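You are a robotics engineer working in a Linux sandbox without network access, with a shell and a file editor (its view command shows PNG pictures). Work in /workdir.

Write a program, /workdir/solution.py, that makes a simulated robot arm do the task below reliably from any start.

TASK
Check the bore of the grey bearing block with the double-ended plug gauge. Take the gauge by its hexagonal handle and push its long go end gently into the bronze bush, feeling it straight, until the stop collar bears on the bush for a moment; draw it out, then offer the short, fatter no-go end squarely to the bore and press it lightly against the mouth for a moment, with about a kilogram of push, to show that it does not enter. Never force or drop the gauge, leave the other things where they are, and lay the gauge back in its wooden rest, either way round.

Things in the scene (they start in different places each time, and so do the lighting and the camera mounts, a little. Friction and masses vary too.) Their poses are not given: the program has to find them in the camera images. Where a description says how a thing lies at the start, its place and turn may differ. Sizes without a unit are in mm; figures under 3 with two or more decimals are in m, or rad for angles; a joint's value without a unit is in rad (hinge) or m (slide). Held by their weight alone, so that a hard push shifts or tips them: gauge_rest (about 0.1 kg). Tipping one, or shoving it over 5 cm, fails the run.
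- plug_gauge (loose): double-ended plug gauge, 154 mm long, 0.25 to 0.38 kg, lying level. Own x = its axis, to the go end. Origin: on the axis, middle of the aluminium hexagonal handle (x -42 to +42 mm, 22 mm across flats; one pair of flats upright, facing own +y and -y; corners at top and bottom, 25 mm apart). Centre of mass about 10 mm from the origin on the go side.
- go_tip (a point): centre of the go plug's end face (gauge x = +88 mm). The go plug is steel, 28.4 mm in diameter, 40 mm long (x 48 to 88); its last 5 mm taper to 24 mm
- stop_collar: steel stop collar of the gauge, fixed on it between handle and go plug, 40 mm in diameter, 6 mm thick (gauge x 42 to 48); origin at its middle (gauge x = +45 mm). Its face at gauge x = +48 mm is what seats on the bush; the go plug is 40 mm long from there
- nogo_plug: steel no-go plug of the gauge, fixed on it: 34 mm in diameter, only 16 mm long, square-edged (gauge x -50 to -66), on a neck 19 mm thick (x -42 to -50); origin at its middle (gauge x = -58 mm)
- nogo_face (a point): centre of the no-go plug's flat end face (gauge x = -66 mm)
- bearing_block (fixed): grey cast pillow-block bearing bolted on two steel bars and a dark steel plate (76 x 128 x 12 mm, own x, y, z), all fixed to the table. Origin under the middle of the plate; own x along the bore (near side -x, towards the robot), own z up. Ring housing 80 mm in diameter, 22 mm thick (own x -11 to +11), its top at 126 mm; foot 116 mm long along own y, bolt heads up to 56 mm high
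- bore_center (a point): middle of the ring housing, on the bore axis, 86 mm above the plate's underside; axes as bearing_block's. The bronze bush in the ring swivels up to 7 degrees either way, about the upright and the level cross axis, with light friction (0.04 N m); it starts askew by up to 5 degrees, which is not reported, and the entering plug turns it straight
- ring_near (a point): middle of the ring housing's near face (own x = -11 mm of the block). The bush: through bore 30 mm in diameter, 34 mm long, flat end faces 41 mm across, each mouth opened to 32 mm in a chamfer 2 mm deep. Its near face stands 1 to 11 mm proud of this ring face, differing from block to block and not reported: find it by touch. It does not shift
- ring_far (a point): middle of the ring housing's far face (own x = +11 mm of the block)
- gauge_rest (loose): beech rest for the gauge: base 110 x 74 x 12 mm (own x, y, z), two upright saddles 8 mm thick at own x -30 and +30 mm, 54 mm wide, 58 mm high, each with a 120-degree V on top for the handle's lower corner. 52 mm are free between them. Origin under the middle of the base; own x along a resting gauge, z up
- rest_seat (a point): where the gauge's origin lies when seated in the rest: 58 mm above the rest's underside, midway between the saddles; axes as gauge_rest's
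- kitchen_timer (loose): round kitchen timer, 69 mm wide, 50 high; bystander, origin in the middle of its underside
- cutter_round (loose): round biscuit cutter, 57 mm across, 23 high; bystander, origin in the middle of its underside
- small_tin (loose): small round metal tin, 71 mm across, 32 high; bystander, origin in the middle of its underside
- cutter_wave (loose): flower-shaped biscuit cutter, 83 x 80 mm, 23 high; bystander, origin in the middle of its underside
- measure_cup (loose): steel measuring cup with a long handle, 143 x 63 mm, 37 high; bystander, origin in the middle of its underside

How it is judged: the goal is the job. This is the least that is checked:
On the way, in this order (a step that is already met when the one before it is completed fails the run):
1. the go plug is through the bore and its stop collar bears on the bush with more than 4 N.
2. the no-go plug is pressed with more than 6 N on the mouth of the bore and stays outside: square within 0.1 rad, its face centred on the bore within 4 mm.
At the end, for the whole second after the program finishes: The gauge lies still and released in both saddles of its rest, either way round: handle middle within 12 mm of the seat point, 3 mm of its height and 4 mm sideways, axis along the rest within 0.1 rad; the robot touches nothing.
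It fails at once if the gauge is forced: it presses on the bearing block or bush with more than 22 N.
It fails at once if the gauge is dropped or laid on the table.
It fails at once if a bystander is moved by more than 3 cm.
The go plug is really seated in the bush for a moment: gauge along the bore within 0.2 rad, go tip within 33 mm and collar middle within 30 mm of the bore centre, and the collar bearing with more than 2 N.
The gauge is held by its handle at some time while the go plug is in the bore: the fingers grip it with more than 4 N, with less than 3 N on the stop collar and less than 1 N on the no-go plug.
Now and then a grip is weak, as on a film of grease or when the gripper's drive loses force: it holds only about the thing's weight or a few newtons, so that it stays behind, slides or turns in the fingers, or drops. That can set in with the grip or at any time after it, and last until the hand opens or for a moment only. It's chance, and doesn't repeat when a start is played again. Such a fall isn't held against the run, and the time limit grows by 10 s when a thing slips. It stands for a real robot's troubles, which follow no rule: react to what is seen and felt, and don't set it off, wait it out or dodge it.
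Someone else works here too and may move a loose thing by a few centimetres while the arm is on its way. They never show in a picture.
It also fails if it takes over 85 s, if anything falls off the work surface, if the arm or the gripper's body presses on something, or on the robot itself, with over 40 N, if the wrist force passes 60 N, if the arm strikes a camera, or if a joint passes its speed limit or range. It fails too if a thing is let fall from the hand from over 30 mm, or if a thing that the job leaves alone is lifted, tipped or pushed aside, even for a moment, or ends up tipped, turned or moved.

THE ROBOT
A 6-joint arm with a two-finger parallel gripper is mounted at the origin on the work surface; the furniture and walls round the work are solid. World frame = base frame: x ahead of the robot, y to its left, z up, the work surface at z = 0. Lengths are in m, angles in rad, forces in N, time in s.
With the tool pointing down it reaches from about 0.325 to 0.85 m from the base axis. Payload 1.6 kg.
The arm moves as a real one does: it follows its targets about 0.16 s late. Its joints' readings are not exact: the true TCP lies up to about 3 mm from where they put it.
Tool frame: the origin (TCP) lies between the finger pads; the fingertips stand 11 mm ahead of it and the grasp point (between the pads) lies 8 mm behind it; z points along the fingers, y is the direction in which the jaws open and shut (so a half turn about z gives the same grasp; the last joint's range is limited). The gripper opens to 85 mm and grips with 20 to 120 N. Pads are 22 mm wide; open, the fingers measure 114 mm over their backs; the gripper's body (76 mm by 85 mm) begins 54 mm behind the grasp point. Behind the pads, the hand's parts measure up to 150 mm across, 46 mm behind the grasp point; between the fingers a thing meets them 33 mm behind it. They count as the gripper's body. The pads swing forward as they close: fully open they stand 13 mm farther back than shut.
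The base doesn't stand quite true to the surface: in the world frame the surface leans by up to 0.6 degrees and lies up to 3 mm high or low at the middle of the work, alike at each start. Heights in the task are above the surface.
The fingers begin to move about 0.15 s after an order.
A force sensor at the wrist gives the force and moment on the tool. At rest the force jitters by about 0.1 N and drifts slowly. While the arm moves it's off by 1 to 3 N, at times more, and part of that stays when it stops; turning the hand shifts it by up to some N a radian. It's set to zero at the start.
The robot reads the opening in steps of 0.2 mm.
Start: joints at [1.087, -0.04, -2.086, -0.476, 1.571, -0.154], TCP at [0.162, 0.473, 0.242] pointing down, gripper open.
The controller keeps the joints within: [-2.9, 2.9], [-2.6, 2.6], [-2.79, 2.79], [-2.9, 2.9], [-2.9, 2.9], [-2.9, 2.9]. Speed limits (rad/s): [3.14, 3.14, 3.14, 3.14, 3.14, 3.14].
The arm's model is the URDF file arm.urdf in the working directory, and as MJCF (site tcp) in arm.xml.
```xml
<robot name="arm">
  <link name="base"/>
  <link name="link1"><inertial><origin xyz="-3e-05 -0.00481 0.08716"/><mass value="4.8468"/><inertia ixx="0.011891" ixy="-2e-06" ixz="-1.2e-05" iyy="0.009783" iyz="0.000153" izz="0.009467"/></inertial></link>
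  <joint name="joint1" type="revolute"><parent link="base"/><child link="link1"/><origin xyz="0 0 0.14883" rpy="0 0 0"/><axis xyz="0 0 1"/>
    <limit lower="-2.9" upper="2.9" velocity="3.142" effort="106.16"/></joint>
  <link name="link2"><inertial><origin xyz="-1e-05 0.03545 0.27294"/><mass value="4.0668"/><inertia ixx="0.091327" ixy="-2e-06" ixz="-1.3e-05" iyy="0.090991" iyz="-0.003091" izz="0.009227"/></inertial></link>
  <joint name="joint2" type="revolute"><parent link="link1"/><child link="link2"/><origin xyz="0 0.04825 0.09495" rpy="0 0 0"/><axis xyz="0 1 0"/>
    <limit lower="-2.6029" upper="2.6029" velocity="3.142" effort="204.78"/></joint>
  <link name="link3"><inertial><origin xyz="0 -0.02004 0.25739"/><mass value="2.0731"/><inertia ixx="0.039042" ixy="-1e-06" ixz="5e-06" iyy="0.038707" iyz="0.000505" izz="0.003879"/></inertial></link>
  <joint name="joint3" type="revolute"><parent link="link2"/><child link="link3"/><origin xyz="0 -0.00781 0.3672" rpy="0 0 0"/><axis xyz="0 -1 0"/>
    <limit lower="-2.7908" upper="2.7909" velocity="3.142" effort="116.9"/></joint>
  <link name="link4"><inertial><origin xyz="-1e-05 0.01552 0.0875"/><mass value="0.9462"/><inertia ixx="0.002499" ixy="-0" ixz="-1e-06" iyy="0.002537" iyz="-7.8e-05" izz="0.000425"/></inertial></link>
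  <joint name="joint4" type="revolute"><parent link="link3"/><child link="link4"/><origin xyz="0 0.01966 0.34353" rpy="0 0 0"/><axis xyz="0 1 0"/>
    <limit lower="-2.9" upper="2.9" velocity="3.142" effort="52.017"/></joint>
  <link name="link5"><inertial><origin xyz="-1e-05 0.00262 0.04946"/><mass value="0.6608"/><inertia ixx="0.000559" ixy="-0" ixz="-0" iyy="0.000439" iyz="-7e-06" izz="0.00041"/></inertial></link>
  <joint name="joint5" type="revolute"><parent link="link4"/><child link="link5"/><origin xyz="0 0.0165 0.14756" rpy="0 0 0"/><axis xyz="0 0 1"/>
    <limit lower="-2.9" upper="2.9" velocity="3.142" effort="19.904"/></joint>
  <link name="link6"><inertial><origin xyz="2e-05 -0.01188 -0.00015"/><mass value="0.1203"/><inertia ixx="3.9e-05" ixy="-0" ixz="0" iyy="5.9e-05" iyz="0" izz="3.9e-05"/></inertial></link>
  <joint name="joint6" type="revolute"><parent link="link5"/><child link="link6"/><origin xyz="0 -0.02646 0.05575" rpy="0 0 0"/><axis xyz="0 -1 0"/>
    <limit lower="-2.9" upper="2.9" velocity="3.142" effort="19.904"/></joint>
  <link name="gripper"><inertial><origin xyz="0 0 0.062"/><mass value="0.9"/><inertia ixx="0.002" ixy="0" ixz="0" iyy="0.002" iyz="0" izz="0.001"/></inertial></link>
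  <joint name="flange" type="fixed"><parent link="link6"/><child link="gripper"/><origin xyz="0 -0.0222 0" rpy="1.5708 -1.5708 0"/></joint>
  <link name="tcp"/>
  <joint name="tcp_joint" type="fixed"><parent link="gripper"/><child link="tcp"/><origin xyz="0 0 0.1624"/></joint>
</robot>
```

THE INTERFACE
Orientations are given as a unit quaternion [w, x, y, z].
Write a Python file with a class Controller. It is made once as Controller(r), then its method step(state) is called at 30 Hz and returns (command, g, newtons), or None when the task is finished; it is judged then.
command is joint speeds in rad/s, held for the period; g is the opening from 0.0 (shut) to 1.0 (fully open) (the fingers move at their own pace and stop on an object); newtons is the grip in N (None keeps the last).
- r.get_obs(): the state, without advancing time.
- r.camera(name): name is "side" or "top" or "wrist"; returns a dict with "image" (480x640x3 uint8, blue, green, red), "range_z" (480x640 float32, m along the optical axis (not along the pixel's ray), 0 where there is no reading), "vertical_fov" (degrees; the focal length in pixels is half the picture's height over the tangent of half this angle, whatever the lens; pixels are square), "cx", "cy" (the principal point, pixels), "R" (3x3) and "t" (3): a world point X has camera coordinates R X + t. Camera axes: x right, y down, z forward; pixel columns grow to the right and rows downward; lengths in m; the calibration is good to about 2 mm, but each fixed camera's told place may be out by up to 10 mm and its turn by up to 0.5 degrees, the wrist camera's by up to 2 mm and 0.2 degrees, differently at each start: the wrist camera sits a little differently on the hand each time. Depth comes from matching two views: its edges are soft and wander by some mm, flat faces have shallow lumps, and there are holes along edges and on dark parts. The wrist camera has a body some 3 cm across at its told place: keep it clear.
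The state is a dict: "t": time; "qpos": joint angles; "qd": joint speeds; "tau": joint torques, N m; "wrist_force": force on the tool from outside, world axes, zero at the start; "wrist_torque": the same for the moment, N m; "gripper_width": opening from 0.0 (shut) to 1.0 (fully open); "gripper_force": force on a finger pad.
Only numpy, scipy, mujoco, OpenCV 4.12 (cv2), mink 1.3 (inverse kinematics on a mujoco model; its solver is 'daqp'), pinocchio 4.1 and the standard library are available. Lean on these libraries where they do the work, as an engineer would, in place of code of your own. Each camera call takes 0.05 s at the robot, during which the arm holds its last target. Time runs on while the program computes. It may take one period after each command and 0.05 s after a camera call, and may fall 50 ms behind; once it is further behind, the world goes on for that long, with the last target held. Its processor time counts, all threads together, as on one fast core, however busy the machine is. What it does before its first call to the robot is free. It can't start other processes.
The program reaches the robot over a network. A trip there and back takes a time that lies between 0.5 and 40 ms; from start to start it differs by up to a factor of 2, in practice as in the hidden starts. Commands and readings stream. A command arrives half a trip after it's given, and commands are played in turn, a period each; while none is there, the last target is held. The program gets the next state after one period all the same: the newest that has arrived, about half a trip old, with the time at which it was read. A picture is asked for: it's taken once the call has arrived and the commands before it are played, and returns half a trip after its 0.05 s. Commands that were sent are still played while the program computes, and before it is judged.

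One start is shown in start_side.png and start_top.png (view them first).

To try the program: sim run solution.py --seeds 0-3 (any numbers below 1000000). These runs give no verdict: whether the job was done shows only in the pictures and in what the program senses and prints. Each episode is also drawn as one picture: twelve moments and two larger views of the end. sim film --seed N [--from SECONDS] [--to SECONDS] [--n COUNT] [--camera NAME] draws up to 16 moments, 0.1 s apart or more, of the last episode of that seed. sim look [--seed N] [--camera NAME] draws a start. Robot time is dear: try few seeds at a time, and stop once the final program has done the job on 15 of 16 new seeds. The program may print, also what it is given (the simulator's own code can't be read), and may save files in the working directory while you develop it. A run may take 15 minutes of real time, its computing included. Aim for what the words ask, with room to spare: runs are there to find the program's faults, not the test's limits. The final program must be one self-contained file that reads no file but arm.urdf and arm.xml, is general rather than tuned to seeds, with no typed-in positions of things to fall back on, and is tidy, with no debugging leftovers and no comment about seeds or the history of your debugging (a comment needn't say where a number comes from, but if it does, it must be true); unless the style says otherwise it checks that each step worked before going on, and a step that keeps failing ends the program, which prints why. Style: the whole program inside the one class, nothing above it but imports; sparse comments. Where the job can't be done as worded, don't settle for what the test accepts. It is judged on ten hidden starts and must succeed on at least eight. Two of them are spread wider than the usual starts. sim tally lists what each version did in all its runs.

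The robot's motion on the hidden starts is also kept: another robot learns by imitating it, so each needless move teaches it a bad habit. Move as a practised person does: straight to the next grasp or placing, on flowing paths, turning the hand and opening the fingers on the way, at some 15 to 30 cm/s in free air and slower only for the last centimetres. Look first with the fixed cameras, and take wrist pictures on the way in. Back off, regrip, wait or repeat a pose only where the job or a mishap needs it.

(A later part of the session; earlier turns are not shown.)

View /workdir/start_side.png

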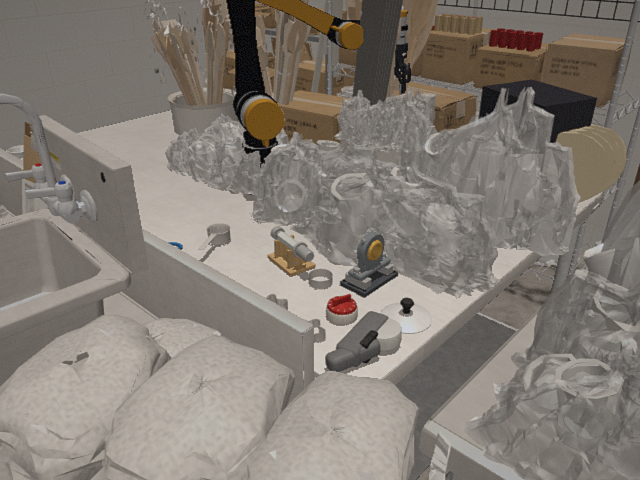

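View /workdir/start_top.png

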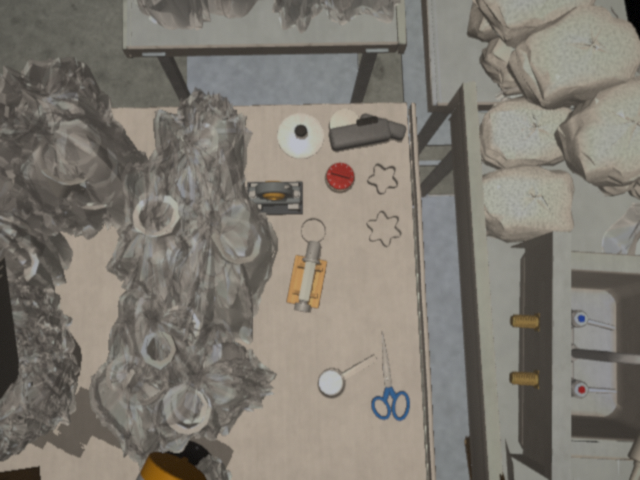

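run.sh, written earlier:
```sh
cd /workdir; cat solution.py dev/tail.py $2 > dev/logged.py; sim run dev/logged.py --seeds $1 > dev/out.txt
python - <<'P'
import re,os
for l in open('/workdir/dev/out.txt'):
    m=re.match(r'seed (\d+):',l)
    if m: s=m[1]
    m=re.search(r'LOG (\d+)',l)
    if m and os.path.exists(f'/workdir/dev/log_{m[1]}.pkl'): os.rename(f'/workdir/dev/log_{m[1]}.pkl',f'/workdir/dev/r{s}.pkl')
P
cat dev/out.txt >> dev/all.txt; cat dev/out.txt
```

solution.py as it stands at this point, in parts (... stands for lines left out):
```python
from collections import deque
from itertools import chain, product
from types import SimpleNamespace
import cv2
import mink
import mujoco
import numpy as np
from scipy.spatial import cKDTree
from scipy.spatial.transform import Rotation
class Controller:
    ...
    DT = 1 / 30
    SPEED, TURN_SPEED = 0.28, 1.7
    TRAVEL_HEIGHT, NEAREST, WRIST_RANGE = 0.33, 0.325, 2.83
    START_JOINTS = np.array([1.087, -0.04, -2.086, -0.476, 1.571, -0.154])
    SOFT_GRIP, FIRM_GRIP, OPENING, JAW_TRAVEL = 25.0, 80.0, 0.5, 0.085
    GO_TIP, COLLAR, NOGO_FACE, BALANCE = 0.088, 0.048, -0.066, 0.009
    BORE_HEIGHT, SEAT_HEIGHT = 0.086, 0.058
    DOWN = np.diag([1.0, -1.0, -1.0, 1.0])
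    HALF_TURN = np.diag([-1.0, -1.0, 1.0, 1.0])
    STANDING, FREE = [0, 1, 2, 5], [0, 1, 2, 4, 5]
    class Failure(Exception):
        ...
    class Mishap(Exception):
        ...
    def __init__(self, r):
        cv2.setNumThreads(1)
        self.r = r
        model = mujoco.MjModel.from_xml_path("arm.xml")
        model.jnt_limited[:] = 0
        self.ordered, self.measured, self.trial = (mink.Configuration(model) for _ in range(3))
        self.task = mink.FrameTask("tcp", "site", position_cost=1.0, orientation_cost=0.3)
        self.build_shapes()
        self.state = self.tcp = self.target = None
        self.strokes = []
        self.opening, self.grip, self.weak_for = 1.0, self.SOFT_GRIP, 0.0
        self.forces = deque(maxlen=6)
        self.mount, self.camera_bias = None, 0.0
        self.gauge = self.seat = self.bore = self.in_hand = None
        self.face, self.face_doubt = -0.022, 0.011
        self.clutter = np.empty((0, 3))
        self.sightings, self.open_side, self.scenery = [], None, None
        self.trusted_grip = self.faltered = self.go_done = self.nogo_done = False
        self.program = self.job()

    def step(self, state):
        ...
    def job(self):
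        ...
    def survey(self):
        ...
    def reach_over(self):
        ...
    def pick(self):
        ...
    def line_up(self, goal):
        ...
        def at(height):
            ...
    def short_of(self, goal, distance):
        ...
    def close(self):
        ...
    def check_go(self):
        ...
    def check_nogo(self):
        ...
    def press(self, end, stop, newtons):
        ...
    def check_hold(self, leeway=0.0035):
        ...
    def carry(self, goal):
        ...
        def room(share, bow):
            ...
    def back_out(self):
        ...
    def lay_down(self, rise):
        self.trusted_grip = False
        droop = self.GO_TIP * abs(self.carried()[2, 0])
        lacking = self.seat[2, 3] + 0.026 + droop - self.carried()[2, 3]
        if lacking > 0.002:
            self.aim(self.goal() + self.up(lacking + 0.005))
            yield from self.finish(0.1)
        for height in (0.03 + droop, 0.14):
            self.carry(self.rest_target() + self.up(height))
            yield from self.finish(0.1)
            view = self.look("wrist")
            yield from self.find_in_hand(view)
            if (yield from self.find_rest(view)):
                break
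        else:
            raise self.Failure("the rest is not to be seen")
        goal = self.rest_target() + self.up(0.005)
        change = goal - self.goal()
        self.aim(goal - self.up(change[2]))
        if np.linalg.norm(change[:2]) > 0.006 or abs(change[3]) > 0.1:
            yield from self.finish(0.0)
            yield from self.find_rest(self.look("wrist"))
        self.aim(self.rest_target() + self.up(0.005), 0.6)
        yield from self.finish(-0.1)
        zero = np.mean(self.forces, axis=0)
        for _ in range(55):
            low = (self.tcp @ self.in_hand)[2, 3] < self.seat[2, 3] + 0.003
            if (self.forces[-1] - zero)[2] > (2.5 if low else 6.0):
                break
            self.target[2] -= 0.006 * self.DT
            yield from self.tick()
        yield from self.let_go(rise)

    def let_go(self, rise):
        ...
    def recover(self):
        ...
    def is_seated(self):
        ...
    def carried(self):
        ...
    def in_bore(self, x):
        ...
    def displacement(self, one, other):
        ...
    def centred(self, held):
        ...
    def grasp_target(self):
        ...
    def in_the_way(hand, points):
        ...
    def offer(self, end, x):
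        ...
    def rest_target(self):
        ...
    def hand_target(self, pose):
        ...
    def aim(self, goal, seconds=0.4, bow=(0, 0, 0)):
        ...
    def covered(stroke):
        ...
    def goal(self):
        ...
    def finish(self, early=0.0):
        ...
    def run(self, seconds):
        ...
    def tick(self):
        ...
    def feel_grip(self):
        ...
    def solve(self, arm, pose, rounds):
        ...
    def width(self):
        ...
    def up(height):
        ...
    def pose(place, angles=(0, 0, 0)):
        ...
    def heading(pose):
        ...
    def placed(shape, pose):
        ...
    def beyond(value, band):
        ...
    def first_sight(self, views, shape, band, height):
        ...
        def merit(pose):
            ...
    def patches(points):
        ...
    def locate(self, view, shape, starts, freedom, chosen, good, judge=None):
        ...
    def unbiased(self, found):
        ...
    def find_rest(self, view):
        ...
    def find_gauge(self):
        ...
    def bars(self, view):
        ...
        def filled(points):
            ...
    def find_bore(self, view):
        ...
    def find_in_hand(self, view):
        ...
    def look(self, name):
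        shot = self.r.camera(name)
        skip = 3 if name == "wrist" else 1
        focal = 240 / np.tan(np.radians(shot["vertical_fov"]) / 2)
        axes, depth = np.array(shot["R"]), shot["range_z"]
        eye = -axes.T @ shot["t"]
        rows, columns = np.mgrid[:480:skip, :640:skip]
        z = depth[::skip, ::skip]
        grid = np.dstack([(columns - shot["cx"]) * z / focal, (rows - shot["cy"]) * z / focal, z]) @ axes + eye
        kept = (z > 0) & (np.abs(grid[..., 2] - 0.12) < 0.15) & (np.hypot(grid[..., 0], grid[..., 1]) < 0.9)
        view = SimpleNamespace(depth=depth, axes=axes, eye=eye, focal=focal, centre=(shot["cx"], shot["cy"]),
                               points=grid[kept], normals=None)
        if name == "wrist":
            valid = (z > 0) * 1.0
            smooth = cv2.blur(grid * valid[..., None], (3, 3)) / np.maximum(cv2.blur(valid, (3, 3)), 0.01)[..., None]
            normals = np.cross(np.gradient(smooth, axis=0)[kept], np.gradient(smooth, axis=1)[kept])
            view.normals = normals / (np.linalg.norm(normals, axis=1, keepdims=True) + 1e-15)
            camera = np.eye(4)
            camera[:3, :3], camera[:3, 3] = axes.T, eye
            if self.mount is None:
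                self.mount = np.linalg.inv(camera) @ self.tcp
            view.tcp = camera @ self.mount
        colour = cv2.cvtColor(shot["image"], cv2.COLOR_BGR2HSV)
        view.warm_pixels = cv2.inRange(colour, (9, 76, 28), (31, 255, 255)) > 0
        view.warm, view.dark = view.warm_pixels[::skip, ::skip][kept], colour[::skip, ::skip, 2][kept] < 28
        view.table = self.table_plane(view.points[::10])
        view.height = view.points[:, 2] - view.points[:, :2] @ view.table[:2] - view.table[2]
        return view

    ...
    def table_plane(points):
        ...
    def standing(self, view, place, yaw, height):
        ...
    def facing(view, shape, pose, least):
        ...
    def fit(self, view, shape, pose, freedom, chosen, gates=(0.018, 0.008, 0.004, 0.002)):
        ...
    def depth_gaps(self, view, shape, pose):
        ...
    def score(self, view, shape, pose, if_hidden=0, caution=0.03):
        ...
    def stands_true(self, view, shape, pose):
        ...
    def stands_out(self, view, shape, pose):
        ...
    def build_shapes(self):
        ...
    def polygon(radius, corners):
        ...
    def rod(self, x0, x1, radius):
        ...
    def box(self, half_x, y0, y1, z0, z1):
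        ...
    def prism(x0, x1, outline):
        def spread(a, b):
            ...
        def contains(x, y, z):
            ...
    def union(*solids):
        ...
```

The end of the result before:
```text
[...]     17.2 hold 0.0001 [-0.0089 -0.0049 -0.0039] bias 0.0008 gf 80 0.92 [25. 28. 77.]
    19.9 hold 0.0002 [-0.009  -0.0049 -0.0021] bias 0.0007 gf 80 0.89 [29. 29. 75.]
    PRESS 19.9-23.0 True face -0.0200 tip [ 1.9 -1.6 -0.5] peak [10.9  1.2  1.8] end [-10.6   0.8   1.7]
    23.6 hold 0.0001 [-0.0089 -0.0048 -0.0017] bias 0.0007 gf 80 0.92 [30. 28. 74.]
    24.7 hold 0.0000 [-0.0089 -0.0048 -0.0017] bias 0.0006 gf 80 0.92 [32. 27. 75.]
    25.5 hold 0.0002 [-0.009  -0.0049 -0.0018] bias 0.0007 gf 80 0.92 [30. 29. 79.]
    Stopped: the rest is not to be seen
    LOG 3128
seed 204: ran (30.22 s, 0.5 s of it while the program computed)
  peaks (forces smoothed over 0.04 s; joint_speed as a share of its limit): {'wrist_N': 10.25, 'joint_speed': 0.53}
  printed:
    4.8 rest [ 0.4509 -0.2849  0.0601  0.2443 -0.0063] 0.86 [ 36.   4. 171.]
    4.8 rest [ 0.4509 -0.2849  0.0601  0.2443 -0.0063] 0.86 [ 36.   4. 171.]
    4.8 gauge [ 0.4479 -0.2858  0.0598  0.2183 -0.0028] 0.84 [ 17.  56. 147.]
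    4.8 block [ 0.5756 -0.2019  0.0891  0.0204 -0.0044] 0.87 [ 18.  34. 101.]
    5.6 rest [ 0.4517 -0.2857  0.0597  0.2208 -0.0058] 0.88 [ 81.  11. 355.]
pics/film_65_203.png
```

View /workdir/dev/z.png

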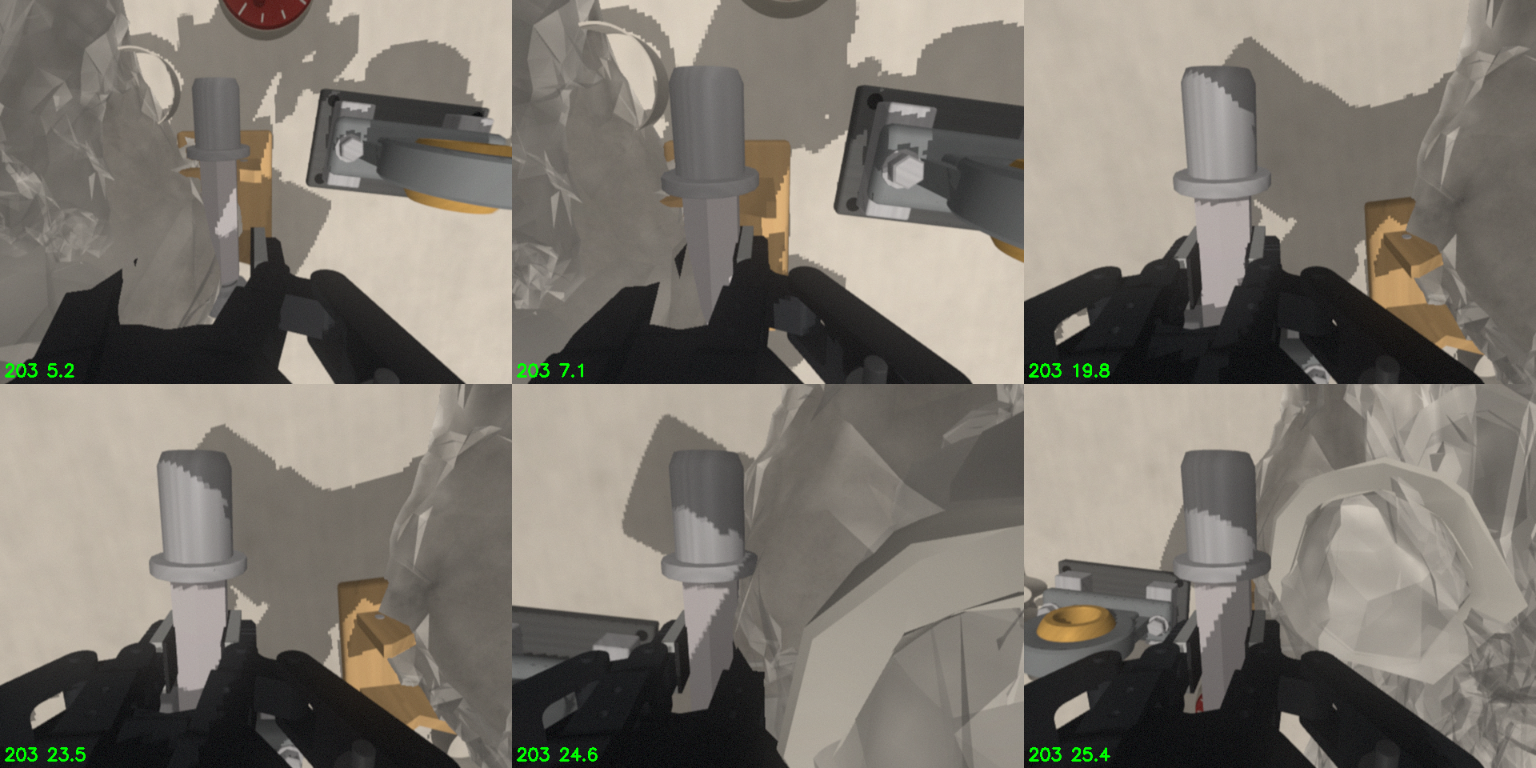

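```bash
cd /workdir; cp dev/ed.py dev/edit17.py; cat >> dev/edit17.py <<'EOF'
rep('''        for height in (0.03 + droop, 0.14):
            self.carry(self.rest_target() + self.up(height))
            yield from self.finish(0.1)
            view = self.look("wrist")
''','''        for offset in (self.up(0.03 + droop), np.r_[0.07 * self.open_side, 0.12 + droop, 0, 0, 0]):
            self.carry(self.rest_target() + offset)
            yield from self.finish(0.1)
            earlier, view = self.wrist_view, self.look("wrist")
''')
rep('''                break
        else:
            raise self.Failure("the rest is not''','''                break
            hidden = self.score(view, self.rest_shape, self.seat, if_hidden=1) > 0.7
            if hidden and (yield from self.find_rest(earlier)):
                break
        else:
            raise self.Failure("the rest is not''')
rep("self.mount, self.camera_bias = None, 0.0","self.mount, self.wrist_view, self.camera_bias = None, None, 0.0")
rep("            view.tcp = camera @ self.mount\n","            view.tcp, self.wrist_view = camera @ self.mount, view\n")
open('/workdir/solution.py','w').write(s)
EOF
python dev/edit17.py; bash dev/run.sh 203 | tail -14; sed -n '425,$p' solution.py; awk 'length>120' solution.py
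```

```text
    8.4 block [ 0.5607 -0.3453  0.0865 -0.1466 -0.0066] 0.75 [113.   6. 146.]
    PRESS 8.9-15.9 True face -0.0200 tip [39.9 -0.7 -0.6] peak [9.4 1.3 1.6] end [-9.3  0.9  1.4]
    17.2 hold 0.0001 [-0.0086 -0.0047  0.0031] bias 0.0007 gf 80 0.89 [32. 29. 76.]
    19.9 hold 0.0002 [-0.0085 -0.0048  0.0014] bias 0.0007 gf 80 0.92 [28. 30. 81.]
    PRESS 19.9-23.1 True face -0.0201 tip [ 1.9 -1.6 -0.4] peak [10.7  1.1  1.9] end [-10.6   0.7   1.8]
    23.7 hold 0.0003 [-0.0085 -0.0047  0.0032] bias 0.0008 gf 80 0.91 [28. 27. 72.]
    24.7 hold 0.0001 [-0.0084 -0.0048  0.0027] bias 0.0008 gf 80 0.93 [27. 26. 72.]
    24.7 rest [ 0.5251 -0.2095  0.059  -0.0274 -0.0054] 0.93 [118.  36. 193.]
    28.0 rest [ 0.5264 -0.2103  0.0592 -0.0319 -0.0052] 0.70 [12.  5. 98.]
    28.0 gauge [ 0.526  -0.21    0.059   3.1168  0.0063] 0.87 [29. 18. 50.]
    Bore checked: the go end enters to its collar, the no-go end does not.
    LOG 3414
seed 203 drawn, picture: /workdir/pics/film_66_203.png
1 run
        block = self.placed(self.block_shape[::10], self.bore)
        grip = np.linalg.inv(self.in_hand)
        shift = np.clip(-self.beyond(grip[0, 3], 0.007), -0.006, 0.013)
        for roll in (0, 0.15, -0.15, 0.3, -0.3):
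            hands = [self.seat @ turn @ self.pose((shift, 0, 0), (0, 0, roll)) @ grip
                     for turn in (np.eye(4), self.HALF_TURN)]
            options = [self.hand_target(hand) for hand in hands if not self.in_the_way(hand, block)]
            targets = [target for target, within in options if within]
            if targets:
                return min(targets, key=lambda target: abs(target[3] - self.target[3]))
        raise self.Failure("the hand cannot get at the rest")

    def hand_target(self, pose):
        """The target for a TCP pose, and whether the arm can take it."""
        angles = Rotation.from_matrix((pose @ self.DOWN)[:3, :3]).as_euler("ZYX")
        q = np.array(self.state["qpos"])
        q[0] += np.arctan2(pose[1, 3], pose[0, 3]) - np.arctan2(self.tcp[1, 3], self.tcp[0, 3])
        q[5] = q[0] - angles[0]
        self.trial.update(q)
        self.solve(self.trial, pose, 5)
        turns = 2 * np.pi * np.round(self.trial.q[5] / (2 * np.pi))
        angles[0] += turns
        reached = np.linalg.norm(self.task.compute_error(self.trial)) < 0.002
        return np.r_[pose[:3, 3], angles], reached and abs(self.trial.q[5] - turns) < self.WRIST_RANGE

    # ---- motion: overlapping smooth strokes added to one hand target

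    def aim(self, goal, seconds=0.4, bow=(0, 0, 0)):
        change = goal - self.goal()
        length = np.hypot(np.linalg.norm(change[:3]), 2.3 * np.linalg.norm(bow))
        cruise = max(length / self.SPEED, np.abs(change[3:]).max() / self.TURN_SPEED)
        seconds = max(seconds, cruise + min(cruise, 0.6))
        self.strokes.append(SimpleNamespace(change=change, bow=np.r_[bow, 0, 0, 0], seconds=seconds, time=0.0))

    @staticmethod
    def covered(stroke):
        ramp = min(0.6, stroke.seconds / 2)
        t = np.clip(min(stroke.time, stroke.seconds - stroke.time), 0, None)
        way = (t - ramp / np.pi * np.sin(np.pi * t / ramp)) / 2 if t < ramp else t - ramp / 2
        share = way / (stroke.seconds - ramp)
        if stroke.time > stroke.seconds / 2:
            share = 1 - share
        return share * stroke.change + 4 * share * (1 - share) * stroke.bow

    def goal(self):
        return self.target + sum(s.change - self.covered(s) for s in self.strokes)

    def finish(self, early=0.0):
        yield from self.run(max((s.seconds - s.time for s in self.strokes), default=0.0) - early)

    def run(self, seconds):
        for _ in range(int(np.ceil(seconds / self.DT))):
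            yield from self.tick()

    def tick(self):
        for stroke in self.strokes:
            before = self.covered(stroke)
            stroke.time += self.DT
            self.target = self.target + self.covered(stroke) - before
        self.strokes = [s for s in self.strokes if s.time < s.seconds]
        q = self.ordered.q
        self.solve(self.ordered, self.pose(self.target[:3], self.target[3:]) @ self.DOWN, 2)
        speeds = (np.clip(self.ordered.q, -2.88, 2.88) - q) / self.DT
        speeds /= max(1.0, np.abs(speeds).max() / 2.5)
        self.ordered.update(q + speeds * self.DT)
        yield speeds, self.opening, self.grip
        if self.in_hand is not None:
            self.feel_grip()

    def feel_grip(self):
        if self.width() < 0.014:
            self.gauge, self.in_hand = self.tcp @ self.in_hand, None
            raise self.Mishap("the gauge slipped out of the fingers")
        if self.state["gripper_force"] < 0.7 * self.grip:
            self.weak_for += self.DT
        elif self.weak_for:
            self.weak_for, self.faltered = 0.0, True
        if self.trusted_grip and self.weak_for > 0.4:
            raise self.Mishap("the grip has gone weak")

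    def solve(self, arm, pose, rounds):
        self.task.set_target(mink.SE3.from_matrix(pose))
        for _ in range(rounds):
            arm.integrate_inplace(mink.solve_ik(arm, [self.task], 1.0, "daqp", damping=1e-6, limits=[]), 1.0)

    def width(self):
        return self.state["gripper_width"] * self.JAW_TRAVEL

    @staticmethod
    def up(height):
        return np.array([0, 0, height, 0, 0, 0], float)

    @staticmethod
    def pose(place, angles=(0, 0, 0)):
        matrix = np.eye(4)
        matrix[:3, :3] = Rotation.from_euler("ZYX", angles).as_matrix()
        matrix[:3, 3] = place
        return matrix

    @staticmethod
    def heading(pose):
        return np.arctan2(pose[1, 0], pose[0, 0])

    @staticmethod
    def placed(shape, pose):
        return shape[:, :3] @ pose[:3, :3].T + pose[:3, 3]

    @staticmethod
    def beyond(value, band):
        return value - np.clip(value, -band, band)

    # ---- finding things

    def first_sight(self, views, shape, band, height):
        """A rough pose, fitted round each beech or bronze patch within a band of heights."""
        def merit(pose):
            return sum(self.score(view, shape, pose, caution=0.3) for view in views)

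        poses = []
        for view in views:
            chosen = view.warm & (view.height > band[0]) & (view.height < band[1])
            for middle in self.patches(view.points[chosen]):
                if np.linalg.norm(middle[:2]) < self.NEAREST:
                    continue
                near = (view.height > 0.005) & (np.abs(view.points - middle).max(axis=1) < 0.12)
                for yaw in (-0.45, -0.15, 0.15, 0.45):
                    start = max((self.standing(view, middle[:2] + shift, yaw, height)
                                 for shift in product((-0.016, 0, 0.016), repeat=2)), key=merit)
                    if merit(start) > 0.4:
                        fitted, _ = self.fit(view, shape, start, self.STANDING, near, (0.03, 0.02, 0.012))
                        poses += [start, fitted] if np.cos(self.heading(fitted) - yaw) > 0.96 else [start]
        return max((pose for pose in poses if merit(pose) > 0.6), key=merit, default=None)

    @staticmethod
    def patches(points):
        for _ in range(5):
            if len(points) < 2:
                return
            crowd = cKDTree(points).query_ball_point(points[::4], 0.05, return_length=True)
            near = np.linalg.norm(points - points[4 * crowd.argmax()], axis=1) < 0.1
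            yield np.median(points[near], axis=0)
            points = points[~near]

    def locate(self, view, shape, starts, freedom, chosen, good, judge=None):
        """Fits from each start in turn, the arm moving on meanwhile, until one fit is good."""
        best = None
        for start in starts:
            pose, support = self.fit(view, shape, start, freedom, chosen)
            score = (judge or self.score)(view, shape, pose)
            if best is None or score > best.score:
                best = SimpleNamespace(pose=pose, score=score, support=support, tcp=view.tcp)
            yield from self.tick()
            if score > good:
                break
        return best

    def unbiased(self, found):
        return self.pose(-self.camera_bias * found.tcp[:3, 1]) @ found.pose

    def find_rest(self, view):
        beech = view.warm & (view.height < 0.062) & (np.linalg.norm(view.points - self.seat[:3, 3], axis=1) < 0.15)
        if beech.sum() < 100:
            return False
        middle, along = view.points[beech].mean(axis=0), self.seat[:3, 0]
        starts = (self.standing(view, place, self.heading(self.seat) + turn, self.SEAT_HEIGHT)
                  for turn in (0, 0.4, -0.4)
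                  for place in (self.seat[:3, 3], middle, middle + 0.03 * along, middle - 0.03 * along))
        found = yield from self.locate(view, self.rest_shape, starts, self.STANDING, beech, 0.72)
        if self.displacement(found.pose, self.seat) > 0.008:
            found = yield from self.locate(view, self.rest_shape, [found.pose], self.STANDING, beech, 0.72)
        if found.score > 0.55:
            self.seat = self.unbiased(found)
        return found.score > 0.55

    def find_gauge(self):
        """Looks from where the hand is, then from higher up, then over where the top camera shows it."""
        for attempt in range(3):
            if attempt:
                guess = next(self.bars(self.look("top")), self.seat) if attempt == 2 else self.gauge
                place = guess[:2, 3] + 0.05 * self.open_side
                self.aim(np.r_[self.goal()[:2], 0.22, self.goal()[3], 0, 0])
                yield from self.finish(0.3)
                self.aim(np.r_[place, self.goal()[2:]])
                yield from self.finish(0.0)
            view = self.look("wrist")
            yield from self.find_rest(view)
            seats = sorted((self.seat, self.seat @ self.HALF_TURN), key=lambda s: -s[:3, 0] @ self.gauge[:3, 0])
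            metal = ~view.warm & (view.height > 0.008)
            found = yield from self.locate(view, self.gauge_shape, seats + [self.gauge], self.FREE, metal, 0.7)
            if found.score <= 0.7:
                starts = chain([found.pose], self.bars(view))
                found = yield from self.locate(view, self.gauge_shape, starts, self.FREE, metal, 0.8, self.stands_out)
            if found.score > 0.7:
                self.gauge = pose = self.unbiased(found)
                low = view.points[metal & (view.height < 0.055)][::4]
                self.clutter = low[np.linalg.norm((low - pose[:3, 3]) @ pose[:3, 1:3], axis=1) > 0.024]
                return view
        raise self.Failure("the gauge is not to be seen")

    def bars(self, view):
        """Trial poses of the gauge, along straight narrow ridges that were not there at the start."""
        near = np.linalg.norm(view.points[:, :2] - self.gauge[:2, 3], axis=1) < 0.22
        raised = view.points[near & ~view.warm & (view.height > 0.02) & (view.height < 0.125)]
        raised = raised[np.unique(np.rint(raised / 0.004) @ (1, 1e3, 1e6), return_index=True)[1]]
        raised = raised[np.isinf(self.scenery.query(raised, distance_upper_bound=0.013)[0])]
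        if len(raised) < 30:
            return
        a, b = raised[np.random.default_rng(0).integers(len(raised), size=(2, 60000))]
        pairs = (np.abs(np.linalg.norm(b - a, axis=1) - 0.11) < 0.03) & (np.abs(b - a)[:, 2] < 0.07)
        middle, axis = ((a + b) / 2)[pairs][:4000], (b - a)[pairs][:4000]
        axis /= np.linalg.norm(axis, axis=1, keepdims=True)
        tree = cKDTree(raised)

        def filled(points):
            return np.isfinite(tree.query(points, distance_upper_bound=0.008)[0]).mean(axis=1)

        line = middle[:, None] + axis[:, None] * np.linspace(-0.066, 0.066, 9)[:, None]
        side = 0.032 * np.cross(axis, (0, 0, 1))[:, None]
        merit = filled(line)
        whole = merit > 0.7
        for offset in (side[whole], -side[whole], side[whole] / 2 + (0, 0, 0.025), (0, 0, 0.025) - side[whole] / 2):
            merit[whole] -= filled(line[whole] + offset)
        for _ in range(3):
            if not whole.any():
                return
            best = np.flatnonzero(whole)[merit[whole].argmax()]
            whole &= np.linalg.norm(middle - middle[best], axis=1) > 0.04
            for shift, (x, y, z) in product((-0.011, -0.026, 0.004), (axis[best], -axis[best])):
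                yield self.pose(middle[best], (np.arctan2(y, x), -np.arcsin(z), 0)) @ self.pose((shift, 0, -0.011))

    def find_bore(self, view):
        """Adds a sighting of the block; the bore is their mean, weighted by how well each one fixes it."""
        if len(self.depth_gaps(view, self.block_shape, self.bore)) < 80:
            return
        starts = (self.standing(view, self.bore[:3, 3] + back * self.bore[:3, 0], yaw, self.BORE_HEIGHT)
                  for back in (0, -0.018, 0.018) for yaw in (self.heading(self.bore), -0.25, 0.25))
        grey = ~view.warm & (view.height > 0.006)
        found = yield from self.locate(view, self.block_shape, starts, self.STANDING, grey, 0.72, self.stands_true)
        if found.score > 0.66 and found.support[:3].min() > 1.5:
            self.sightings.append(found)
        if not self.sightings:
            return
        poses = [self.unbiased(f) for f in self.sightings]
        *place, yaw = np.average([[*p[:3, 3], self.heading(p)] for p in poses], axis=0,
                                 weights=[f.support for f in self.sightings])
        self.bore = poses[-1] @ self.pose((0, 0, 0), (yaw - self.heading(poses[-1]), 0, 0))
        self.bore[:3, 3] = place
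        bronze = (view.points[view.warm] - place) @ self.bore[:3, :3]
        bronze = bronze[(np.hypot(bronze[:, 1], bronze[:, 2]) < 0.022) & (np.abs(bronze[:, 0] + 0.017) < 0.009)]
        if len(bronze) > 40:
            self.face, self.face_doubt = np.clip(np.percentile(bronze[:, 0], 20), -0.022, -0.012), 0.003

    def find_in_hand(self, view):
        """Measures how the gauge lies in the fingers and returns how far it is seen to have moved."""
        expected = self.pose(self.camera_bias * view.tcp[:3, 1]) @ view.tcp @ self.in_hand
        as_was = self.score(view, self.gauge_shape, expected)
        faltered, self.faltered = self.faltered, False
        hidden = as_was < 0.7 and self.score(view, self.gauge_shape, expected, if_hidden=1, caution=0.5) > 0.8
        shifts = [(0, 0)] if hidden else product((0, -0.018, 0.018, 0.036), (0, 0.3, -0.3, 0.65, -0.65))
        starts = (view.tcp @ self.pose((0, 0, 0), (0, pitch, 0)) @ self.in_hand @ self.pose((slide, 0, 0))
                  for slide, pitch in shifts)
        found = yield from self.locate(view, self.gauge_shape, starts, self.FREE, ~view.warm & ~view.dark, 0.72)
        if found.score < (0.8 if hidden else 0.6):
            return np.inf if faltered or (as_was < 0.55 and not hidden) else 0.0
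        seen = np.linalg.inv(view.tcp) @ found.pose
        if found.score > 0.83 and found.support[1] > 15:
            # The jaws centre the handle, so what is seen to one side is the camera's own error.
            self.camera_bias = np.clip(seen[1, 3] + 0.05 * seen[1, 0] * np.sign(seen[0, 0]), -0.003, 0.003)
        elif found.score < as_was + 0.03:
            return 0.0
        before, self.in_hand = self.in_hand, self.centred(seen)
        return self.displacement(before, self.in_hand)

    # ---- pictures and shape fitting

    def look(self, name):
        shot = self.r.camera(name)
        skip = 3 if name == "wrist" else 1
        focal = 240 / np.tan(np.radians(shot["vertical_fov"]) / 2)
        axes, depth = np.array(shot["R"]), shot["range_z"]
        eye = -axes.T @ shot["t"]
        rows, columns = np.mgrid[:480:skip, :640:skip]
        z = depth[::skip, ::skip]
        grid = np.dstack([(columns - shot["cx"]) * z / focal, (rows - shot["cy"]) * z / focal, z]) @ axes + eye
        kept = (z > 0) & (np.abs(grid[..., 2] - 0.12) < 0.15) & (np.hypot(grid[..., 0], grid[..., 1]) < 0.9)
        view = SimpleNamespace(depth=depth, axes=axes, eye=eye, focal=focal, centre=(shot["cx"], shot["cy"]),
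                               points=grid[kept], normals=None)
        if name == "wrist":
            valid = (z > 0) * 1.0
            smooth = cv2.blur(grid * valid[..., None], (3, 3)) / np.maximum(cv2.blur(valid, (3, 3)), 0.01)[..., None]
            normals = np.cross(np.gradient(smooth, axis=0)[kept], np.gradient(smooth, axis=1)[kept])
            view.normals = normals / (np.linalg.norm(normals, axis=1, keepdims=True) + 1e-15)
            camera = np.eye(4)
            camera[:3, :3], camera[:3, 3] = axes.T, eye
            if self.mount is None:
                self.mount = np.linalg.inv(camera) @ self.tcp
            view.tcp, self.wrist_view = camera @ self.mount, view
        colour = cv2.cvtColor(shot["image"], cv2.COLOR_BGR2HSV)
        view.warm_pixels = cv2.inRange(colour, (9, 76, 28), (31, 255, 255)) > 0
        view.warm, view.dark = view.warm_pixels[::skip, ::skip][kept], colour[::skip, ::skip, 2][kept] < 28
        view.table = self.table_plane(view.points[::10])
        view.height = view.points[:, 2] - view.points[:, :2] @ view.table[:2] - view.table[2]
        return view

    @staticmethod
    def table_plane(points):
        basis, plane = np.c_[points[:, :2], np.ones(len(points))], np.zeros(3)
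        for band in (0.02, 0.01, 0.005, 0.003, 0.002):
            on = np.abs(points[:, 2] - basis @ plane) < band
            if on.sum() > 50:
                plane = np.linalg.lstsq(basis[on], points[on, 2], rcond=None)[0]
        return plane

    def standing(self, view, place, yaw, height):
        a, b, c = view.table
        foot = self.pose((place[0], place[1], a * place[0] + b * place[1] + c), (0, -a, b))
        return foot @ self.pose((0, 0, height), (yaw, 0, 0))

    @staticmethod
    def facing(view, shape, pose, least):
        rays = (view.eye - pose[:3, 3]) @ pose[:3, :3] - shape[:, :3]
        return shape[np.sum(rays * shape[:, 3:], axis=1) > least * np.linalg.norm(rays, axis=1)]

    def fit(self, view, shape, pose, freedom, chosen, gates=(0.018, 0.008, 0.004, 0.002)):
        """Robust closest-point fit of the chosen depth points to the faces turned to the camera.

        Returns the pose and, for each freedom, a measure of how many points fix it.
        """
        shape = self.facing(view, shape, pose, 0.0)
        tree = cKDTree(shape[:, :3], balanced_tree=False)
        low, high = shape[:, :3].min(axis=0), shape[:, :3].max(axis=0)
        cloud = np.flatnonzero(chosen)
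        cloud = cloud[np.abs(view.points[cloud] - pose[:3, 3]).max(axis=1) < 0.13]
        for gate in gates:
            local = (view.points[cloud] - pose[:3, 3]) @ pose[:3, :3]
            used = cloud[np.all((local > low - gate) & (local < high + gate), axis=1)]
            used = used[::1 + len(used) // (1200 if gate < 0.003 else 500)]
            for _ in range(4):
                local = (view.points[used] - pose[:3, 3]) @ pose[:3, :3]
                distance, index = tree.query(local, distance_upper_bound=gate)
                match, near = shape[index % len(shape)], np.isfinite(distance)
                if view.normals is not None:
                    alike = np.sum(view.normals[used] @ pose[:3, :3] * match[:, 3:], axis=1) > 0.6
                    near &= alike | view.warm[used]
                if near.sum() < 20:
                    return pose, np.zeros(len(freedom))
                local, match = local[near], match[near]
                offset, normal = local - match[:, :3], match[:, 3:]
                across = normal * np.sum(offset * normal, axis=1, keepdims=True)
                along = offset - across
                overhang = 1 - 0.0015 / np.maximum(np.linalg.norm(along, axis=1, keepdims=True), 0.0015)
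                offset = across + along * overhang
                error = np.linalg.norm(offset, axis=1) + 1e-12
                direction = offset / error[:, None]
                jacobian = np.c_[direction, np.cross(local, direction)][:, freedom]
                weighted = jacobian.T / (1 + (2.5 * error / gate) ** 2) ** 2
                information = weighted @ jacobian + np.diag(np.repeat([0.3, 0.001], 3)[freedom])
                twist = np.zeros(6)
                twist[freedom] = np.linalg.solve(information, weighted @ error)
                pose = pose @ self.pose(twist[:3], twist[:2:-1])
        return pose, 1 / np.diag(np.linalg.inv(information))

    def depth_gaps(self, view, shape, pose):
        """How far the measured depth lies behind the shape's surface, where that is in the picture."""
        points = (self.placed(self.facing(view, shape[::3], pose, 0.3), pose) - view.eye) @ view.axes.T
        pixels = np.rint(points[:, :2] / points[:, 2:] * view.focal + view.centre).astype(int)
        inside = np.all((pixels >= 0) & (pixels < (640, 480)), axis=1)
        columns, rows = pixels[inside].T
        gaps = view.depth[rows, columns] - points[inside, 2]
        if shape is self.block_shape:
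            gaps[view.warm_pixels[rows, columns]] = -np.inf
        return gaps

    def score(self, view, shape, pose, if_hidden=0, caution=0.03):
        """Near 1 if the shape's surface shows in the depth picture, low if the camera sees through it."""
        gaps = self.depth_gaps(view, shape, pose)
        tolerance = 0.0017 + 0.009 * np.linalg.norm(pose[:3, 3] - view.eye)
        shown, missing = np.sum(np.abs(gaps) < tolerance), np.sum(gaps > 2 * tolerance)
        doubt = caution * len(shape) / 9
        return (shown + if_hidden * doubt) / (shown + 2 * missing + doubt)

    def stands_true(self, view, shape, pose):
        """The block's score, provided that it stands on the table with its near side to the robot."""
        height = pose[2, 3] - view.table @ (*pose[:2, 3], 1)
        plausible = abs(height - self.BORE_HEIGHT) < 0.003 and abs(self.heading(pose)) < 0.8
        return self.score(view, shape, pose) if plausible else 0.0

    def stands_out(self, view, shape, pose):
        """The gauge's score, cut down unless there is open space along its sides."""
        if abs(pose[2, 0]) > 0.6:
            return 0.0
        flanks = np.array([(x, y, 0, 0, 0, 1) for x in np.linspace(-0.066, 0.088, 60) for y in (-0.026, 0.026)])
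        gaps = self.depth_gaps(view, flanks, pose)
        return self.score(view, shape, pose) * min(1.0, np.sum(gaps > 0.003) / (0.7 * len(gaps) + 1)) ** 2

    # ---- shapes: rows of surface point and normal, from sizes in mm

    def build_shapes(self):
        self.gauge_shape = self.union(
            self.prism(-42, 42, self.polygon(12.7, 6)), self.rod(42, 48, 20), self.rod(48, 85, 14.2),
            self.rod(85, 88, 12.6), self.rod(-50, -42, 9.5), self.rod(-66, -50, 17))
        self.block_shape = self.union(
            self.rod(-11, 11, 40), self.box(38, -64, 64, -86, -74), self.box(19, -58, 58, -54, -40),
            self.box(30, 30, 54, -74, -54), self.box(30, -54, -30, -74, -54))
        self.block_shape = self.block_shape[np.hypot(*self.block_shape[:, 1:3].T) > 0.026]
        saddle = [(-27, -46), (27, -46), (27, 0), (22, 0), (0, -12.7), (-22, 0), (-27, 0)]
        self.rest_shape = self.union(
            self.box(55, -37, 37, -58, -46), self.prism(-34, -26, saddle), self.prism(26, 34, saddle))

    @staticmethod
    def polygon(radius, corners):
        angles = np.pi / 2 + np.arange(corners) * 2 * np.pi / corners
        return radius * np.c_[np.cos(angles), np.sin(angles)]

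    def rod(self, x0, x1, radius):
        return self.prism(x0, x1, self.polygon(radius, round(np.pi * radius)))

    def box(self, half_x, y0, y1, z0, z1):
        return self.prism(-half_x, half_x, [(y0, z0), (y1, z0), (y1, z1), (y0, z1)])

    @staticmethod
    def prism(x0, x1, outline):
        def spread(a, b):
            count = max(1, round(np.linalg.norm(np.subtract(b, a)) / 2))
            return np.linspace(a, b, 2 * count + 1)[1::2]

        def contains(x, y, z):
            return x0 <= x <= x1 and cv2.pointPolygonTest(outline, (float(y), float(z)), False) > 0

        outline = np.array(outline, np.float32)
        surface = []
        for a, b in zip(outline, np.roll(outline, -1, axis=0)):
            dy, dz = (b - a) / np.linalg.norm(b - a)
            surface += [(x, y, z, 0, dz, -dy) for x in spread(x0, x1) for y, z in spread(a, b)]
        (y0, z0), (y1, z1) = outline.min(axis=0), outline.max(axis=0)
        surface += [(x, y, z, side, 0, 0) for x, side in ((x0, -1), (x1, 1))
                    for y in spread(y0, y1) for z in spread(z0, z1) if contains(x, y, z)]
        return np.array(surface, float), contains

    @staticmethod
    def union(*solids):
        rows = [row for surface, _ in solids for row in surface
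                if not any(contains(*(row[:3] + 0.1 * row[3:])) for _, contains in solids)]
        return np.random.default_rng(0).permutation(rows) * np.repeat([0.001, 1.0], 3)
```

```bash
cd /workdir; sim run solution.py --seeds 300-315 > dev/final2.txt; grep -vE 'printed|drawn' dev/final2.txt | sed 's/(forces smoothed.*limit)//; s/: the go end enters.*//'; python - <<'E'
import re,cv2,numpy as np
F=re.findall(r'picture: (\S+)',open('dev/final2.txt').read());o=[]
for f in F:
    im=cv2.imread(f)[675:];im=np.hstack([im[:,100:450],im[:,800:1080]]);cv2.putText(im,f[-7:-4],(5,30),0,1,(0,0,255),2);o.append(cv2.resize(im,None,fx=.7,fy=.7))
while len(o)%4:o.append(o[0]*0)
cv2.imwrite('dev/z.png',np.vstack([np.hstack(o[i:i+4]) for i in range(0,len(o),4)]))
E
sim tally | tail -40
```

View /workdir/dev/z.png

```text
seed 300: ran (29.77 s, 0.47 s of it while the program computed)
  peaks : {'wrist_N': 10.48, 'joint_speed': 0.53}
    Bore checked
seed 301: ran (29.5 s, 0.51 s of it while the program computed)
  peaks : {'wrist_N': 10.27, 'joint_speed': 0.53}
    Bore checked
seed 302: ran (30.62 s, 0.74 s of it while the program computed)
  peaks : {'wrist_N': 10.2, 'joint_speed': 0.54}
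    Bore checked
seed 303: ran (29.34 s, 0.38 s of it while the program computed)
  peaks : {'wrist_N': 10.56, 'joint_speed': 0.54}
    Bore checked
seed 304: ran (28.66 s, 0.42 s of it while the program computed)
  peaks : {'wrist_N': 10.52, 'joint_speed': 0.54}
    Bore checked
seed 305: ran (28.57 s, 0.42 s of it while the program computed)
  peaks : {'wrist_N': 10.21, 'joint_speed': 0.54}
    Bore checked
seed 306: ran (31.48 s, 0.37 s of it while the program computed)
  peaks : {'wrist_N': 10.5, 'joint_speed': 0.53}
    Bore checked
seed 307: ran (29.41 s, 0.51 s of it while the program computed)
  peaks : {'wrist_N': 10.17, 'joint_speed': 0.54}
    Bore checked
seed 308: ran (28.89 s, 0.59 s of it while the program computed)
  peaks : {'wrist_N': 10.17, 'joint_speed': 0.54}
    Bore checked
seed 309: ran (28.19 s, 0.5 s of it while the program computed)
  peaks : {'wrist_N': 11.0, 'joint_speed': 0.54}
    Bore checked
seed 310: ran (28.34 s, 0.46 s of it while the program computed)
  peaks : {'wrist_N': 10.41, 'joint_speed': 0.53}
    Bore checked
seed 311: ran (36.29 s, 0.4 s of it while the program computed)
  peaks : {'wrist_N': 10.66, 'joint_speed': 0.54}
    Mishap at 8.4 s: the gauge has moved in the fingers
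    Bore checked
seed 312: ran (29.76 s, 0.38 s of it while the program computed)
  peaks : {'wrist_N': 10.45, 'joint_speed': 0.54}
    Bore checked
seed 313: ran (28.84 s, 0.48 s of it while the program computed)
  peaks : {'wrist_N': 10.37, 'joint_speed': 0.53}
    Bore checked
seed 314: ran (28.82 s, 0.49 s of it while the program computed)
  peaks : {'wrist_N': 10.34, 'joint_speed': 0.53}
    Bore checked
seed 315: ran (29.75 s, 0.54 s of it while the program computed)
  peaks : {'wrist_N': 10.44, 'joint_speed': 0.54}
    Bore checked
16 run
versions 1-6: 23 runs
version 7, dev/logged.py: 1 runs, on seeds 28; peak wrist force 0 N, highest fall 0 mm, largest shift of a thing to be left alone 0 mm
version 8, dev/logged.py: 3 runs, on seeds 14,17,29; peak wrist force 67 N, highest fall 51 mm, largest shift of a thing to be left alone 55 mm
version 9, dev/logged.py: 1 runs, on seeds 28; peak wrist force 60 N, highest fall 0 mm, largest shift of a thing to be left alone 0 mm
version 10, dev/logged.py: 2 runs, on seeds 17,29; peak wrist force 12 N, highest fall 35 mm, largest shift of a thing to be left alone 44 mm
version 11, dev/logged.py: 4 runs, on seeds 11,16,28,41; peak wrist force 13 N, highest fall 0 mm, largest shift of a thing to be left alone 0 mm
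version 12, dev/logged.py: 8 runs, on seeds 100-107; peak wrist force 12 N, highest fall 0 mm, largest shift of a thing to be left alone 0 mm
version 13, dev/logged.py: 4 runs, on seeds 101,105,108-109; peak wrist force 10 N, highest fall 0 mm, largest shift of a thing to be left alone 0 mm
version 14, dev/logged.py: 2 runs, on seeds 110-111; peak wrist force 10 N, highest fall 0 mm, largest shift of a thing to be left alone 0 mm
version 15, dev/logged.py: 1 runs, on seeds 112; peak wrist force 10 N, highest fall 0 mm, largest shift of a thing to be left alone 0 mm
version 16, dev/logged.py: 16 runs, on seeds 200-215; peak wrist force 11 N, highest fall 0 mm, largest shift of a thing to be left alone 0 mm
version 17, dev/logged.py: 1 runs, on seeds 203; peak wrist force 10 N, highest fall 0 mm, largest shift of a thing to be left alone 0 mm
version 18, solution.py as it stands: 16 runs, on seeds 300-315; peak wrist force 11 N, highest fall 0 mm, largest shift of a thing to be left alone 0 mm
```

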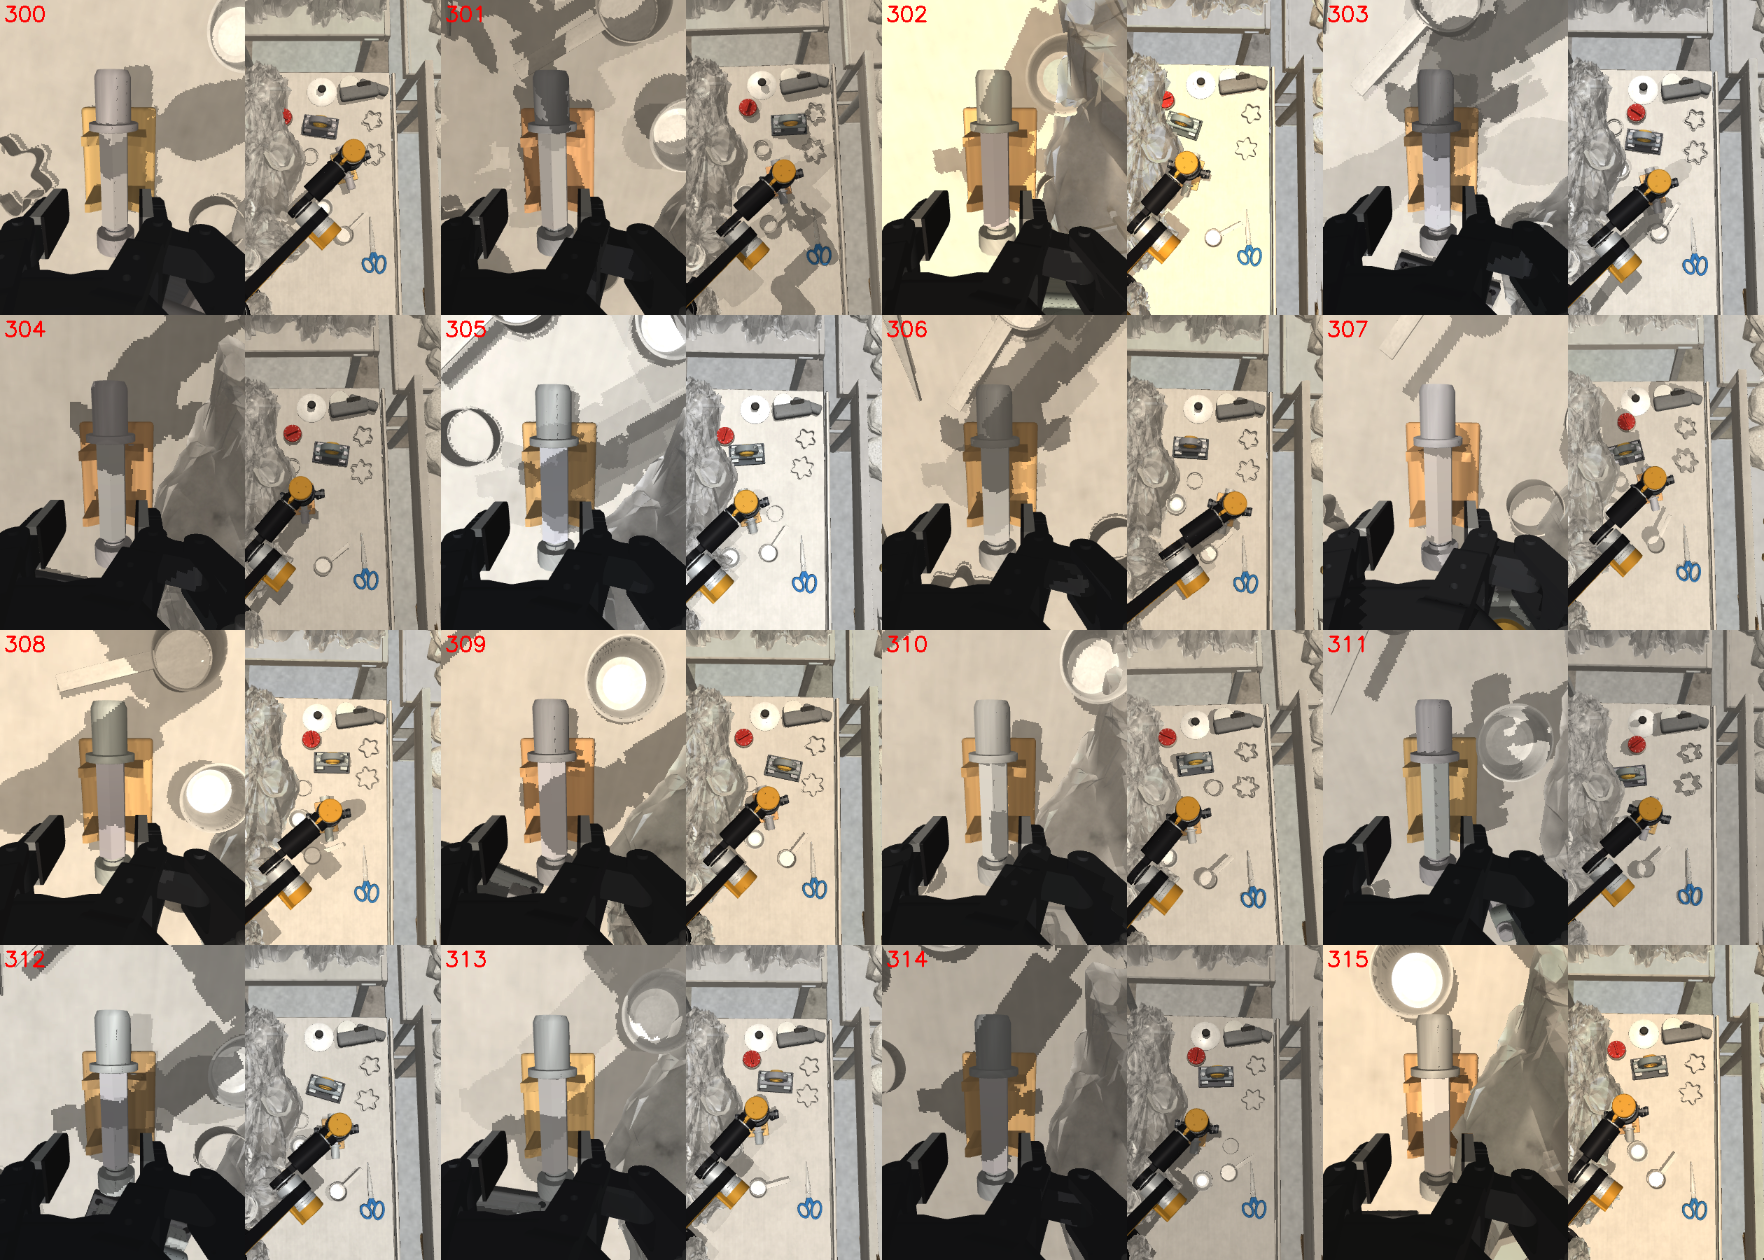

